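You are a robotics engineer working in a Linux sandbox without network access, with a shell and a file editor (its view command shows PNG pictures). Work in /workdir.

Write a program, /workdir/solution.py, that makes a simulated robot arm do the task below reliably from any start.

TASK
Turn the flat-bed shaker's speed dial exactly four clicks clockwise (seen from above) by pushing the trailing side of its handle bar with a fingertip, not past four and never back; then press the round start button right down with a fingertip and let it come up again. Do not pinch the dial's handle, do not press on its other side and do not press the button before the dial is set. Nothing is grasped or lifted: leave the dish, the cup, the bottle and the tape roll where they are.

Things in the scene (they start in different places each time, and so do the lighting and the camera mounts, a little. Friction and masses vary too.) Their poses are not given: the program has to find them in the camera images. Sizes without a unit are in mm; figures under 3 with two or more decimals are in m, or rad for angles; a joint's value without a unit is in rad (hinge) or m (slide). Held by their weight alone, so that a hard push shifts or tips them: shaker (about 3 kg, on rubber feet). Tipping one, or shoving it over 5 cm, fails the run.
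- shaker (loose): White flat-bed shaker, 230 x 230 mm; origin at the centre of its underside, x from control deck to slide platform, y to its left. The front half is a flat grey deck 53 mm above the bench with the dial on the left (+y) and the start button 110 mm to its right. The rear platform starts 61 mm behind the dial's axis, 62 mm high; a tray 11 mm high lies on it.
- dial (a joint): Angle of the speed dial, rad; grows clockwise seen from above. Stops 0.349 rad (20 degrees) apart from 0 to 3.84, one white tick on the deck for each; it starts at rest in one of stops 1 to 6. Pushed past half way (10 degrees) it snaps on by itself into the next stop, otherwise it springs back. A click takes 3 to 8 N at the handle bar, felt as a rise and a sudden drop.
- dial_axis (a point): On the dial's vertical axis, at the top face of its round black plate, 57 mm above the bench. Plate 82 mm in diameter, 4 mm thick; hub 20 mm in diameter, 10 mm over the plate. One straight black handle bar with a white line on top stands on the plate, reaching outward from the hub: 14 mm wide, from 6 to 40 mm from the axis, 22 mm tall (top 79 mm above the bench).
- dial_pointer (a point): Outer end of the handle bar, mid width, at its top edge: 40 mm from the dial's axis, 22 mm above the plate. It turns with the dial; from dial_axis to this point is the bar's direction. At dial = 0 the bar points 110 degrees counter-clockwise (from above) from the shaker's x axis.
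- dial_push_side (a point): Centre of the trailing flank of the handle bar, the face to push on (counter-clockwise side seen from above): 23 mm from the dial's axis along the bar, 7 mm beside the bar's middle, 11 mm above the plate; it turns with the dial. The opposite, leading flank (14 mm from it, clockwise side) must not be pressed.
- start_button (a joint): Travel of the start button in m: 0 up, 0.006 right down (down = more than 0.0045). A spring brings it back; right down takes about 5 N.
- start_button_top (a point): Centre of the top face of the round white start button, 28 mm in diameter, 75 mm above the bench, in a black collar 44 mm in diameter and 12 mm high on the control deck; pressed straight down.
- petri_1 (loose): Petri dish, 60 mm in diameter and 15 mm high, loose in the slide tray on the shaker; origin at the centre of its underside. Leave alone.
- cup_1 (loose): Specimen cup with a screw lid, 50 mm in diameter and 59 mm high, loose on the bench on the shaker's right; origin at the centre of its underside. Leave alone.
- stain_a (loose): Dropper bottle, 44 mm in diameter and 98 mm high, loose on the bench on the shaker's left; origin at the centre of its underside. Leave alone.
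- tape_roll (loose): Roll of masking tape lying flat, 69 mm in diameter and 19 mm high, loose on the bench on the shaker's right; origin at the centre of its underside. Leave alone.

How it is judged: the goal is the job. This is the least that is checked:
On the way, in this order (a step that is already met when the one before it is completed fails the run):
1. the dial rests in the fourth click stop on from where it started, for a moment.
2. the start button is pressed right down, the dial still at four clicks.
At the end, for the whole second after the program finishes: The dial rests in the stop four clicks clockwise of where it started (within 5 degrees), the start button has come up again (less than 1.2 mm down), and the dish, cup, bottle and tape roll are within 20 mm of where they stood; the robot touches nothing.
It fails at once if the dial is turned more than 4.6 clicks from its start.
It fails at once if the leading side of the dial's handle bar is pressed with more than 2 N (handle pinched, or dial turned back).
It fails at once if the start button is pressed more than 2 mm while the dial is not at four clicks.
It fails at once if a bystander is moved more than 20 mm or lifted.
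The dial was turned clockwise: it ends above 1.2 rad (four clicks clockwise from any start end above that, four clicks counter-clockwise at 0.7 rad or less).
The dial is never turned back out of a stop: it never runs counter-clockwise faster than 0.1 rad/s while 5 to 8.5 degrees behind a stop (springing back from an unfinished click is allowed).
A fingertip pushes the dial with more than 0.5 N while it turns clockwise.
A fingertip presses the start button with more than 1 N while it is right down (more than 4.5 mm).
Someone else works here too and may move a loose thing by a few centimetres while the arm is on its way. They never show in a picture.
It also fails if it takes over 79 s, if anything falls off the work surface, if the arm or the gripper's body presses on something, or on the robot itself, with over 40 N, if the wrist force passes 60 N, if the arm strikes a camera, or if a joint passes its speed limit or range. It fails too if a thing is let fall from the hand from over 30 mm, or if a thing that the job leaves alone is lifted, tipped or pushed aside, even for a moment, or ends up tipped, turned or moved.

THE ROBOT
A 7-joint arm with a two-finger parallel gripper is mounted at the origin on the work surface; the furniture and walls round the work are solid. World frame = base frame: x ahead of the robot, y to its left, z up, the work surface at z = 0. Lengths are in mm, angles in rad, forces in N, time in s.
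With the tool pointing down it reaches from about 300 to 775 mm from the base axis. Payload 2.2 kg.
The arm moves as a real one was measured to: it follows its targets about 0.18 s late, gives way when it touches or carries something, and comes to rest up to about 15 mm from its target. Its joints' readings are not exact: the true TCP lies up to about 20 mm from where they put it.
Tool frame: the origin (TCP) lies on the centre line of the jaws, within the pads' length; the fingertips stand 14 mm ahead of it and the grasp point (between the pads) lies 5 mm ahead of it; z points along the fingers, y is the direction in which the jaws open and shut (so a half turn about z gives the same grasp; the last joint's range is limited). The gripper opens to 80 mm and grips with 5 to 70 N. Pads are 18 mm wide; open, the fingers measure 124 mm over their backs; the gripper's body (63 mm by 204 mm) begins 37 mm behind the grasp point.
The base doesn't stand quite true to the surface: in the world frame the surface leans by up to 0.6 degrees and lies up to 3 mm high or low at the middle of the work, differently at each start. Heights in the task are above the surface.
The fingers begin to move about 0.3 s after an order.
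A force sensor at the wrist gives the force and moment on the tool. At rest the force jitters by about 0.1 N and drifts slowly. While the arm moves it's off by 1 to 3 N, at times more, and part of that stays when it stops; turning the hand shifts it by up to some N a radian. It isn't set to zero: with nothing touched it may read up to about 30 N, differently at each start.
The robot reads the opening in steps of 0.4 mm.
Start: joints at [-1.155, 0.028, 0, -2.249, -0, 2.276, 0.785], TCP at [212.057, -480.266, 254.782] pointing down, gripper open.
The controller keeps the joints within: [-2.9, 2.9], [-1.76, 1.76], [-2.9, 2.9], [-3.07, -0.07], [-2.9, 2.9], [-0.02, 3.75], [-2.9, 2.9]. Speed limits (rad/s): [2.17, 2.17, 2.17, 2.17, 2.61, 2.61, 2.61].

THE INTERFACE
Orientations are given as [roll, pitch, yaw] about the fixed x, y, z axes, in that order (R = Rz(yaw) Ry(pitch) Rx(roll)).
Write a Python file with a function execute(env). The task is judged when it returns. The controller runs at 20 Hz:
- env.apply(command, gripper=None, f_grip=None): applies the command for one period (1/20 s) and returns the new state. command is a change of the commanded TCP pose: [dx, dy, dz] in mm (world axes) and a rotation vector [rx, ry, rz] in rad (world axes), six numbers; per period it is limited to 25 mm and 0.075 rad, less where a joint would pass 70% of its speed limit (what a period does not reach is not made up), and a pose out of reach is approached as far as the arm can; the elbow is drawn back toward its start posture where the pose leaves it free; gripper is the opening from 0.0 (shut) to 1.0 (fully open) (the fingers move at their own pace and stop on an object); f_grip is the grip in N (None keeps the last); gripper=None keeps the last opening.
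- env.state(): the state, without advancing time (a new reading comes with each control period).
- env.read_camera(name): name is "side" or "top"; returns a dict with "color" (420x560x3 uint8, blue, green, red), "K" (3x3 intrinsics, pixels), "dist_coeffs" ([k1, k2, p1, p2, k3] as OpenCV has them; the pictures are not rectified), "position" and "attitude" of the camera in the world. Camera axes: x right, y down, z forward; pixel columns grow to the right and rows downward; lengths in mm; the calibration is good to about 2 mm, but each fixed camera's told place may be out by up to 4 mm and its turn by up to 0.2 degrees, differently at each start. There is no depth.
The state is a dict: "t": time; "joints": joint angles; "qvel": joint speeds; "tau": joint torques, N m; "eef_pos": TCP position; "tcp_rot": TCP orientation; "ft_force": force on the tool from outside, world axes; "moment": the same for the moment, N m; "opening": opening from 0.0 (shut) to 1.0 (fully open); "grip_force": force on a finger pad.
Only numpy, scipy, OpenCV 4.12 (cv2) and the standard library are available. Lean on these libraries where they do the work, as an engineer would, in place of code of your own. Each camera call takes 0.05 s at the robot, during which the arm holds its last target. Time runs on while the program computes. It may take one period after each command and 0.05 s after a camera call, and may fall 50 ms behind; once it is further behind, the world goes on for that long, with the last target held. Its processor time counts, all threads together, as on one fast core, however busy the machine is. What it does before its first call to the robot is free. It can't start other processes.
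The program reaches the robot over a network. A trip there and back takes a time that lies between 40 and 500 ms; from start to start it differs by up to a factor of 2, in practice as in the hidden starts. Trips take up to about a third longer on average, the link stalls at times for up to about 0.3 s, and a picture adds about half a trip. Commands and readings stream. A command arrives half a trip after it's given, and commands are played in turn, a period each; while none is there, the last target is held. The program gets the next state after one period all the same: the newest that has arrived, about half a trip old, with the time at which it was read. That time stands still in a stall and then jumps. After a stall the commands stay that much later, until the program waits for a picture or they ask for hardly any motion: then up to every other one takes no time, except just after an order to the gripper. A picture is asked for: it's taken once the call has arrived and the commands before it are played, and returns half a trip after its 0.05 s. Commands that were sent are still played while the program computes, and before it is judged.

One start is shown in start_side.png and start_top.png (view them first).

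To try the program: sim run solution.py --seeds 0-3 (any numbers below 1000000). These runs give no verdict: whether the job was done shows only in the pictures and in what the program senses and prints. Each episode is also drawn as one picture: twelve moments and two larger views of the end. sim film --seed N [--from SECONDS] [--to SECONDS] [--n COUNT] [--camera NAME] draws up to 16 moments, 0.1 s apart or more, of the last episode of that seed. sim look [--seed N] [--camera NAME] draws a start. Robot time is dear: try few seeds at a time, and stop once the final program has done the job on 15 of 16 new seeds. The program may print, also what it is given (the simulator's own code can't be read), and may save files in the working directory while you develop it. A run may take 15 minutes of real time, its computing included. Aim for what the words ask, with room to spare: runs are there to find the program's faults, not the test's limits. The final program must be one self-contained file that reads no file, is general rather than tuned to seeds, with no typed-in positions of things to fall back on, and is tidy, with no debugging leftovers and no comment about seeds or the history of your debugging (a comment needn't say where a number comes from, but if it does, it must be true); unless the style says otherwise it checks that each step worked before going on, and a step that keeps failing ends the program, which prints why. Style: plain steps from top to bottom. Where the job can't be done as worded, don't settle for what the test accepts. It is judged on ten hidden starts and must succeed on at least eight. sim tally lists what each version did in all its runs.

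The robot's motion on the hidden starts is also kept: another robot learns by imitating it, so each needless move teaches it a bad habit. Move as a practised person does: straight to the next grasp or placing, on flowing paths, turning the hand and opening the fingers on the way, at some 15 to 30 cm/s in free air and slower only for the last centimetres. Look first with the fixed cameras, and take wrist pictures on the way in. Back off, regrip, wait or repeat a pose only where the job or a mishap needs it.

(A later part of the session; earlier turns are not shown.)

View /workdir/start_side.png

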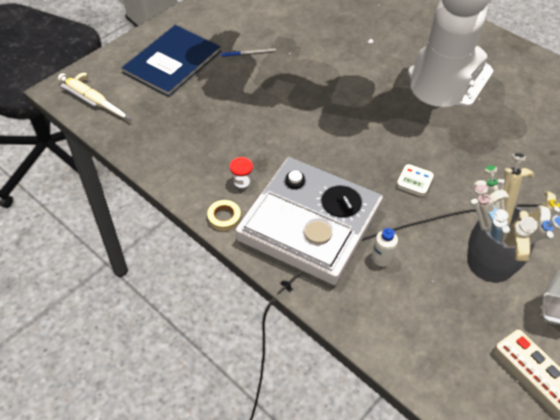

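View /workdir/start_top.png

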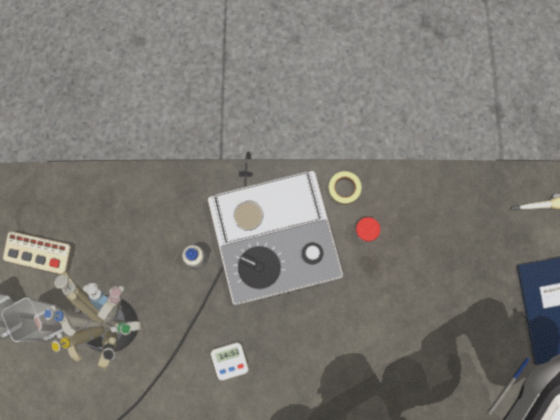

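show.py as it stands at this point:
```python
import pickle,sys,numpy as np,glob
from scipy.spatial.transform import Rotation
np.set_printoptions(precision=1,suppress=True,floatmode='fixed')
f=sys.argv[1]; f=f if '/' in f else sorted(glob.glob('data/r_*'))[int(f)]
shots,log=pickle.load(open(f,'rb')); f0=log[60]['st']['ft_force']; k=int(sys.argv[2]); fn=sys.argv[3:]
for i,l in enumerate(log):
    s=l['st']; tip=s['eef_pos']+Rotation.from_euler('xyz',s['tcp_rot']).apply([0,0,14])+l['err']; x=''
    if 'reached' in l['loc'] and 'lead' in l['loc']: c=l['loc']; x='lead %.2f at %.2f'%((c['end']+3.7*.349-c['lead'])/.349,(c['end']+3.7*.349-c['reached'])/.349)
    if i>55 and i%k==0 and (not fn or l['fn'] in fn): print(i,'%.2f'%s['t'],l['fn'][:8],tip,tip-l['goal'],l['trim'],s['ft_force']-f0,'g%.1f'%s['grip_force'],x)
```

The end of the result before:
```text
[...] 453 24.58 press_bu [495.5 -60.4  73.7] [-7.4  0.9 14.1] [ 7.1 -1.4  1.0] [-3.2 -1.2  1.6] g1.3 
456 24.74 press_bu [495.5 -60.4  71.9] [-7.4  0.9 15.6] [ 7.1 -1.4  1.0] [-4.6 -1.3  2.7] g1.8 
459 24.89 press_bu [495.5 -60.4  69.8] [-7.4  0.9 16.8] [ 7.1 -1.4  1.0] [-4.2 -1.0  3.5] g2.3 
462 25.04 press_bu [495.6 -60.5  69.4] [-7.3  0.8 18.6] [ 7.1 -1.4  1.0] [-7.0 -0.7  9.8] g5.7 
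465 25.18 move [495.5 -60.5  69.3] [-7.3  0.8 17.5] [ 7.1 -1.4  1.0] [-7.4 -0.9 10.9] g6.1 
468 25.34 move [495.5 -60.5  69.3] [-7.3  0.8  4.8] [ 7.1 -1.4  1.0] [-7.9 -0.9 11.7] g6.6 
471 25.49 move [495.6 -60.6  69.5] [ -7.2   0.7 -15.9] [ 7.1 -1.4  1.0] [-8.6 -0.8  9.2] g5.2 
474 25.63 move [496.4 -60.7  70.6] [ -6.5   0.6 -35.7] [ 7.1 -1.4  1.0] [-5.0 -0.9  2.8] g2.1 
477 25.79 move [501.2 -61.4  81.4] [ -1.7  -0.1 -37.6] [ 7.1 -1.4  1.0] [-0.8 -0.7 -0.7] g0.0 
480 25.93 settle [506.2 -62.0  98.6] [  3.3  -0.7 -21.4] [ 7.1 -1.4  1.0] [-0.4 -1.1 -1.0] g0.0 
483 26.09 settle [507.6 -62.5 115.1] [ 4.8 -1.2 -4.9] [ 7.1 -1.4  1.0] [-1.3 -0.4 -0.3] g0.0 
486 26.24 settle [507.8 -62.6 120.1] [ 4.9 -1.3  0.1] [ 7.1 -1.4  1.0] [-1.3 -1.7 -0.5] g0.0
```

```bash
cd /workdir; cat > mom.py <<'E'
import pickle,sys,numpy as np,glob
from scipy.spatial.transform import Rotation
np.set_printoptions(precision=1,suppress=True,floatmode='fixed',linewidth=200)
f=sorted(glob.glob('data/r_*'))[int(sys.argv[1])]; a,b,k=map(int,sys.argv[2:5])
shots,log=pickle.load(open(f,'rb'))
f0=np.mean([l['st']['ft_force'] for l in log[a-6:a]],0); m0=np.mean([l['st']['moment'] for l in log[a-6:a]],0)
for i in range(a,b,k):
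    l=log[i]; s=l['st']; R=Rotation.from_euler('xyz',s['tcp_rot']); c=l['loc']
    F=R.inv().apply(s['ft_force']-f0); M=R.inv().apply(s['moment']-m0)*1000
    print(i,l['fn'][:6],'yaw %.0f'%np.degrees(s['tcp_rot'][2]),'z %.1f'%(s['eef_pos'][2]-14+l['err'][2]),'F',F,'M',M,'g %.1f'%s['grip_force'],'op %.3f'%s['opening'], 'at %.2f'%((c['end']+3.7*.349-c['reached'])/.349) if 'end' in c else '')
E
python3 mom.py -1 114 170 3; echo; python3 mom.py -1 322 392 3;echo; python3 mom.py -2 120 170 3; echo; python3 python3 2>/dev/null; python3 show.py -2 3 push_bar | tail -32; sim film --seed 11 --from 6.5 --to 10 --n 4 --camera side
```

```text
114 push_b yaw 66 z 67.1 F [ 0.4 -0.4  0.4] M [-10.7   3.8   0.1] g 0.0 op 0.005 at -1.00
117 push_b yaw 66 z 64.8 F [1.1 0.5 0.7] M [-28.5   6.9  -4.6] g 0.0 op 0.005 at -0.35
120 push_b yaw 66 z 63.5 F [-3.9 -4.3 -6.7] M [ 898.0 -861.5   16.4] g 3.4 op 0.005 at 0.02
123 push_b yaw 65 z 63.6 F [-5.0 -6.2 -7.1] M [1158.7 -982.5    6.5] g 4.1 op 0.005 at 0.04
126 push_b yaw 62 z 63.9 F [-5.1 -5.9 -5.4] M [ 1222.6 -1152.9    19.7] g 4.1 op 0.005 at 0.06
129 push_b yaw 58 z 64.3 F [-6.7 -5.6 -2.2] M [ 1121.1 -1247.8    26.2] g 3.7 op 0.005 at 0.07
132 push_b yaw 54 z 64.4 F [-8.0 -6.2 -3.0] M [ 1240.7 -1539.3    45.3] g 4.4 op 0.005 at 0.09
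135 push_b yaw 49 z 64.5 F [-9.0 -6.6 -3.1] M [ 1324.5 -1819.1    58.6] g 5.0 op 0.005 at 0.13
138 push_b yaw 45 z 64.6 F [-9.9 -6.6 -3.2] M [ 1413.9 -2033.5    69.2] g 5.6 op 0.005 at 0.15
141 push_b yaw 40 z 64.7 F [-10.9  -7.5  -3.4] M [ 1528.3 -2200.2    79.5] g 6.3 op 0.005 at 0.17
144 push_b yaw 35 z 64.8 F [-10.9  -7.4  -2.5] M [ 1698.2 -2350.7    86.2] g 7.0 op 0.005 at 0.20
147 push_b yaw 30 z 64.9 F [-10.2  -7.5  -1.2] M [ 1714.2 -2143.0    86.0] g 6.6 op 0.005 at 0.22
150 push_b yaw 26 z 65.0 F [-9.8 -7.9 -1.1] M [ 1679.4 -2007.7    80.6] g 6.5 op 0.005 at 0.44
153 push_b yaw 21 z 65.1 F [-10.2  -7.5  -1.1] M [ 1695.3 -1963.7    78.3] g 6.5 op 0.005 at 0.74
156 push_b yaw 16 z 65.2 F [-10.0  -8.2  -0.4] M [ 1743.6 -1965.0    85.6] g 6.4 op 0.005 at 0.95
159 push_b yaw 12 z 65.2 F [-9.6 -7.6 -0.1] M [ 1785.6 -1939.3    94.6] g 6.4 op 0.005 at 1.12
162 push_b yaw 7 z 65.3 F [-9.5 -7.8  0.3] M [ 1847.7 -1904.4    97.7] g 6.2 op 0.005 at 1.29
165 push_b yaw 2 z 65.4 F [-8.1 -7.3  0.5] M [ 1921.6 -1846.2    98.6] g 6.0 op 0.005 at 1.46
168 push_b yaw -2 z 65.4 F [-8.9 -9.4  2.3] M [ 2004.5 -1794.1    91.0] g 5.7 op 0.005 at 1.64

322 push_b yaw 61 z 68.4 F [ 0.1 -0.3 -0.6] M [  8.5 -11.8  -1.1] g 0.0 op 0.005 at -0.94
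325 push_b yaw 61 z 66.0 F [-0.2 -0.7 -0.8] M [-10.5   8.8  -4.4] g 0.0 op 0.005 at -0.38
328 push_b yaw 61 z 65.3 F [-5.4 -6.0 -6.8] M [ 1113.7 -1044.6    21.5] g 3.9 op 0.005 at -0.09
331 push_b yaw 61 z 65.5 F [-5.5 -5.5 -4.1] M [ 1050.0 -1096.2    23.3] g 3.4 op 0.005 at -0.09
334 push_b yaw 60 z 65.6 F [-5.9 -7.4 -4.9] M [ 1395.6 -1138.7    -1.9] g 4.3 op 0.005 at -0.08
337 push_b yaw 57 z 65.7 F [-7.7 -7.7 -5.7] M [ 1520.8 -1418.0    19.2] g 4.9 op 0.005 at -0.06
340 push_b yaw 52 z 65.8 F [-9.0 -8.4 -5.4] M [ 1610.9 -1692.2    33.2] g 5.5 op 0.005 at -0.03
343 push_b yaw 48 z 65.9 F [-10.1  -8.7  -6.5] M [ 1687.0 -1959.4    51.5] g 6.1 op 0.005 at -0.00
346 push_b yaw 43 z 66.0 F [-11.5  -8.8  -5.8] M [ 1779.8 -2187.8    61.1] g 6.8 op 0.005 at 0.02
349 push_b yaw 38 z 66.1 F [-11.5 -10.5  -6.2] M [ 1902.3 -2393.7    69.4] g 7.5 op 0.005 at 0.05
352 push_b yaw 34 z 66.1 F [-12.6 -11.0  -6.7] M [ 2075.4 -2544.3    79.8] g 8.3 op 0.005 at 0.07
355 push_b yaw 29 z 67.3 F [-1.7 -2.6  0.6] M [ 466.1 -325.1  -18.4] g 1.9 op 0.005 at 0.42
358 push_b yaw 24 z 66.7 F [-3.9 -2.6 -2.9] M [ 674.9 -700.7   64.7] g 2.1 op 0.005 at 1.72
361 push_b yaw 20 z 66.1 F [-0.6 -0.3  0.5] M [135.8 -66.0  11.0] g 0.2 op 0.005 at 2.26
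364 push_b yaw 15 z 65.9 F [-0.4  1.3  0.2] M [41.6 27.2  2.0] g 0.0 op 0.005 at 2.59
367 push_b yaw 10 z 65.5 F [-1.5 -0.8  0.1] M [ 233.9 -160.2   23.8] g 0.4 op 0.005 at 2.82
370 push_b yaw 6 z 65.4 F [-1.2 -1.1 -0.9] M [ 422.2 -237.0   21.8] g 0.9 op 0.005 at 2.79
373 push_b yaw 2 z 65.5 F [-1.5 -2.2 -0.2] M [ 585.7 -128.3   13.4] g 1.3 op 0.005 at 2.81
376 push_b yaw -1 z 65.6 F [-0.5 -3.4  0.3] M [767.7  31.7   5.7] g 1.6 op 0.005 at 2.81
379 push_b yaw -5 z 65.7 F [ 0.8 -3.3  1.6] M [983.4 194.5 -10.9] g 2.0 op 0.005 at 2.82
382 push_b yaw -8 z 65.7 F [ 1.1 -4.9  2.4] M [1231.8  396.9  -23.8] g 2.5 op 0.005 at 2.82
385 push_b yaw -11 z 65.9 F [ 1.9 -5.5  2.5] M [1287.8  678.0  -44.2] g 2.5 op 0.005 at 2.88
388 push_b yaw -15 z 66.3 F [-0.2 -1.1 -0.1] M [335.1  82.8   3.4] g 0.6 op 0.005 at 3.10
391 push_b yaw -16 z 66.6 F [-0.9 -1.3 -0.1] M [ 534.4 -213.0   37.5] g 1.4 op 0.005 at 3.67

120 push_b yaw -21 z 65.6 F [ 0.2 -0.4 -0.8] M [-19.2   1.4  10.7] g 0.0 op 0.005 at -0.37
123 push_b yaw -21 z 66.0 F [ 0.3 -0.2 -0.8] M [-5.5  6.3 -2.8] g 0.0 op 0.005 at -0.12
126 push_b yaw -21 z 66.3 F [-1.3 -0.8 -0.7] M [ 166.1 -194.7   12.9] g 0.5 op 0.005 at -0.01
129 push_b yaw -23 z 66.3 F [-2.1 -2.7 -0.5] M [ 533.7 -426.2   25.0] g 1.5 op 0.005 at 0.03
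132 push_b yaw -27 z 66.5 F [-1.6 -3.9 -0.7] M [ 747.2 -415.8    8.1] g 2.0 op 0.005 at 0.06
135 push_b yaw -31 z 66.6 F [-1.6 -4.6  0.4] M [ 981.7 -414.1   19.7] g 2.5 op 0.005 at 0.08
138 push_b yaw -36 z 66.7 F [-1.6 -7.0  0.8] M [1258.2 -431.3   24.3] g 3.1 op 0.005 at 0.10
141 push_b yaw -40 z 66.7 F [-1.6 -8.2  1.3] M [1578.6 -416.4   21.7] g 3.6 op 0.005 at 0.13
144 push_b yaw -45 z 66.9 F [-1.1 -9.7  2.5] M [1992.7 -350.7  -16.5] g 4.2 op 0.005 at 0.15
147 push_b yaw -50 z 67.0 F [ -1.4 -11.2   3.2] M [2304.2 -357.0  -41.8] g 4.5 op 0.005 at 0.17
150 push_b yaw -54 z 67.1 F [ -3.4 -10.0   3.8] M [2007.4 -736.7    7.7] g 4.4 op 0.005 at 0.26
153 push_b yaw -59 z 66.9 F [ -3.6 -11.6   1.8] M [2097.3 -758.1  -10.5] g 4.6 op 0.005 at 0.43
156 push_b yaw -64 z 66.8 F [ -4.1 -11.5   0.3] M [2168.5 -890.0  -24.3] g 4.9 op 0.005 at 0.61
159 push_b yaw -69 z 66.8 F [ -4.2 -11.6   0.4] M [2174.2 -911.3  -34.2] g 4.7 op 0.005 at 0.76
162 push_b yaw -73 z 66.9 F [ -4.7 -10.9   0.7] M [ 2067.9 -1024.5   -89.2] g 4.9 op 0.005 at 1.03
165 push_b yaw -78 z 67.1 F [ -4.6 -11.9   0.4] M [ 2100.7 -1056.6   -81.4] g 4.6 op 0.005 at 1.36
168 push_b yaw -83 z 67.3 F [ -4.5 -11.1   1.0] M [ 2011.9 -1172.2   -93.4] g 4.4 op 0.005 at 1.75

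159 8.73 push_bar [567.0  18.3  66.8] [11.6 23.0 -0.2] [-10.6   5.0  -0.0] [ 9.6  9.0 -0.4] g4.7 lead 2.91 at 0.76
162 8.88 push_bar [565.1  15.5  66.9] [11.4 22.6 -0.1] [-11.7   5.8   0.0] [ 9.5  8.5 -0.7] g4.9 lead 3.15 at 1.03
165 9.03 push_bar [562.7  12.8  67.1] [11.0 22.1  0.1] [-12.0   6.2   0.0] [11.0  7.9 -0.4] g4.6 lead 3.38 at 1.36
168 9.18 push_bar [560.4   9.9  67.3] [10.8 21.2  0.3] [-11.9   6.0  -0.0] [10.8  6.8 -0.9] g4.4 lead 3.62 at 1.75
171 9.33 push_bar [558.3   7.2  67.5] [11.0 20.4  0.5] [-11.4   5.3  -0.1] [11.9  6.8 -1.5] g4.3 lead 3.86 at 2.14
174 9.48 push_bar [556.4   4.6  67.5] [11.5 19.5  0.5] [-10.8   4.1  -0.3] [10.5  8.1 -0.9] g4.5 lead 4.09 at 2.51
177 9.63 push_bar [554.6   2.9  67.8] [11.7 18.9  0.8] [-10.2   2.4  -0.4] [10.9  7.4 -1.0] g4.6 lead 4.28 at 2.84
180 9.78 push_bar [552.9   1.4  67.9] [11.5 18.2  0.9] [-9.6  0.3 -0.7] [10.7  7.6 -0.4] g4.5 lead 4.41 at 3.12
183 9.93 push_bar [551.6   0.2  67.9] [11.2 17.5  0.9] [-9.3 -2.2 -0.9] [10.1  8.6 -0.6] g4.8 lead 4.51 at 3.33
186 10.08 push_bar [550.1  -1.3  67.9] [10.8 16.5  0.9] [-9.0 -4.8 -1.2] [9.7 9.9 0.7] g5.4 lead 4.60 at 3.53
321 17.42 push_bar [524.8  15.5  68.6] [-1.1  2.1  1.6] [ 5.3 -0.8 -3.5] [0.4 1.1 0.0] g0.0 lead -0.92 at -1.01
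324 17.57 push_bar [525.5  15.6  66.5] [-2.3  4.5 -0.5] [ 5.3 -0.8 -3.8] [ 0.8  0.8 -0.3] g0.0 lead -0.68 at -1.01
327 17.72 push_bar [526.4  14.8  65.0] [-3.2  6.1 -2.0] [ 5.1 -0.9 -3.5] [ 0.6  0.9 -0.1] g0.0 lead -0.45 at -0.99
330 17.87 push_bar [528.4  11.3  64.3] [-2.7  5.2 -2.7] [ 5.0 -0.9 -2.9] [ 0.9  0.7 -0.0] g0.0 lead -0.21 at -0.74
333 18.02 push_bar [530.6   8.3  64.1] [-1.8  4.7 -2.9] [ 5.0 -0.9 -2.2] [-0.0  0.8 -0.1] g0.0 lead 0.02 at -0.44
336 18.17 push_bar [532.2   7.0  64.2] [-1.2  6.3 -2.8] [ 4.7 -0.8 -1.4] [-0.4  1.2  0.3] g0.4 lead 0.26 at -0.30
339 18.32 push_bar [533.1   6.6  64.3] [-1.2  8.6 -2.7] [ 4.2 -0.7 -0.6] [-0.9  3.8  0.2] g1.5 lead 0.50 at -0.28
342 18.47 push_bar [534.1   6.4  64.5] [-0.9 11.3 -2.5] [ 3.5 -0.6  0.1] [ 0.0  5.8 -0.7] g2.1 lead 0.73 at -0.24
345 18.62 push_bar [535.3   6.3  64.6] [ 0.0 14.2 -2.4] [ 2.6 -0.4  0.8] [ 0.7  6.6 -1.2] g2.5 lead 0.97 at -0.22
348 18.77 push_bar [536.6   6.1  64.7] [ 1.2 16.9 -2.3] [ 1.4 -0.2  1.4] [ 1.5  7.7 -1.6] g3.0 lead 1.21 at -0.20
351 18.92 push_bar [538.0   5.8  64.8] [ 2.6 19.5 -2.2] [-0.1  0.1  2.0] [ 2.4  8.1 -1.7] g3.5 lead 1.44 at -0.18
354 19.07 push_bar [539.2   5.4  64.9] [ 4.2 22.1 -2.1] [-1.9  0.5  2.6] [ 4.4 10.3 -3.1] g4.1 lead 1.68 at -0.15
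357 19.22 push_bar [540.2   4.6  65.1] [ 5.8 24.1 -1.9] [-4.0  0.9  3.2] [1.0 6.7 0.9] g2.1 lead 1.92 at -0.13
360 19.37 push_bar [540.0  -8.6  65.4] [ 6.4 13.8 -1.6] [-5.9  1.5  3.6] [0.6 3.7 0.4] g1.7 lead 2.15 at 0.49
363 19.52 push_bar [539.2 -18.4  65.5] [ 6.7  6.8 -1.5] [-6.9  2.3  4.1] [0.9 0.7 0.3] g0.0 lead 2.39 at 1.34
366 19.67 push_bar [537.8 -23.1  65.4] [ 6.6  4.8 -1.6] [-7.9  3.5  4.5] [ 5.5  2.3 -0.6] g1.7 lead 2.62 at 1.80
369 19.82 push_bar [537.0 -23.9  66.8] [ 7.3  6.4 -0.2] [-8.8  4.6  4.8] [ 5.3  1.5 -0.8] g1.4 lead 2.86 at 1.89
372 19.97 push_bar [533.8 -26.8  67.8] [5.7 6.0 0.8] [-9.4  5.5  4.8] [3.0 1.0 0.3] g0.3 lead 3.10 at 2.19
375 20.12 push_bar [528.5 -29.7  67.8] [2.1 5.2 0.8] [-9.5  5.8  4.6] [ 6.5  0.6 -2.4] g2.1 lead 3.31 at 2.74
378 20.27 push_bar [528.7 -30.7  68.4] [3.7 5.6 1.4] [-9.4  5.5  4.3] [ 6.4  0.6 -2.0] g1.9 lead 3.47 at 2.92
381 20.42 push_bar [527.3 -32.9  68.3] [3.6 4.6 1.3] [-9.4  5.3  3.9] [ 5.2  0.4 -0.2] g1.1 lead 3.61 at 3.05
384 20.57 push_bar [522.7 -35.5  67.9] [-0.1  2.8  0.9] [-9.4  5.2  3.6] [ 2.9 -0.2  1.6] g0.0 lead 3.71 at 3.42
picture: /workdir/pics/part_0_11.png
```

View /workdir/pics/part_0_11.png

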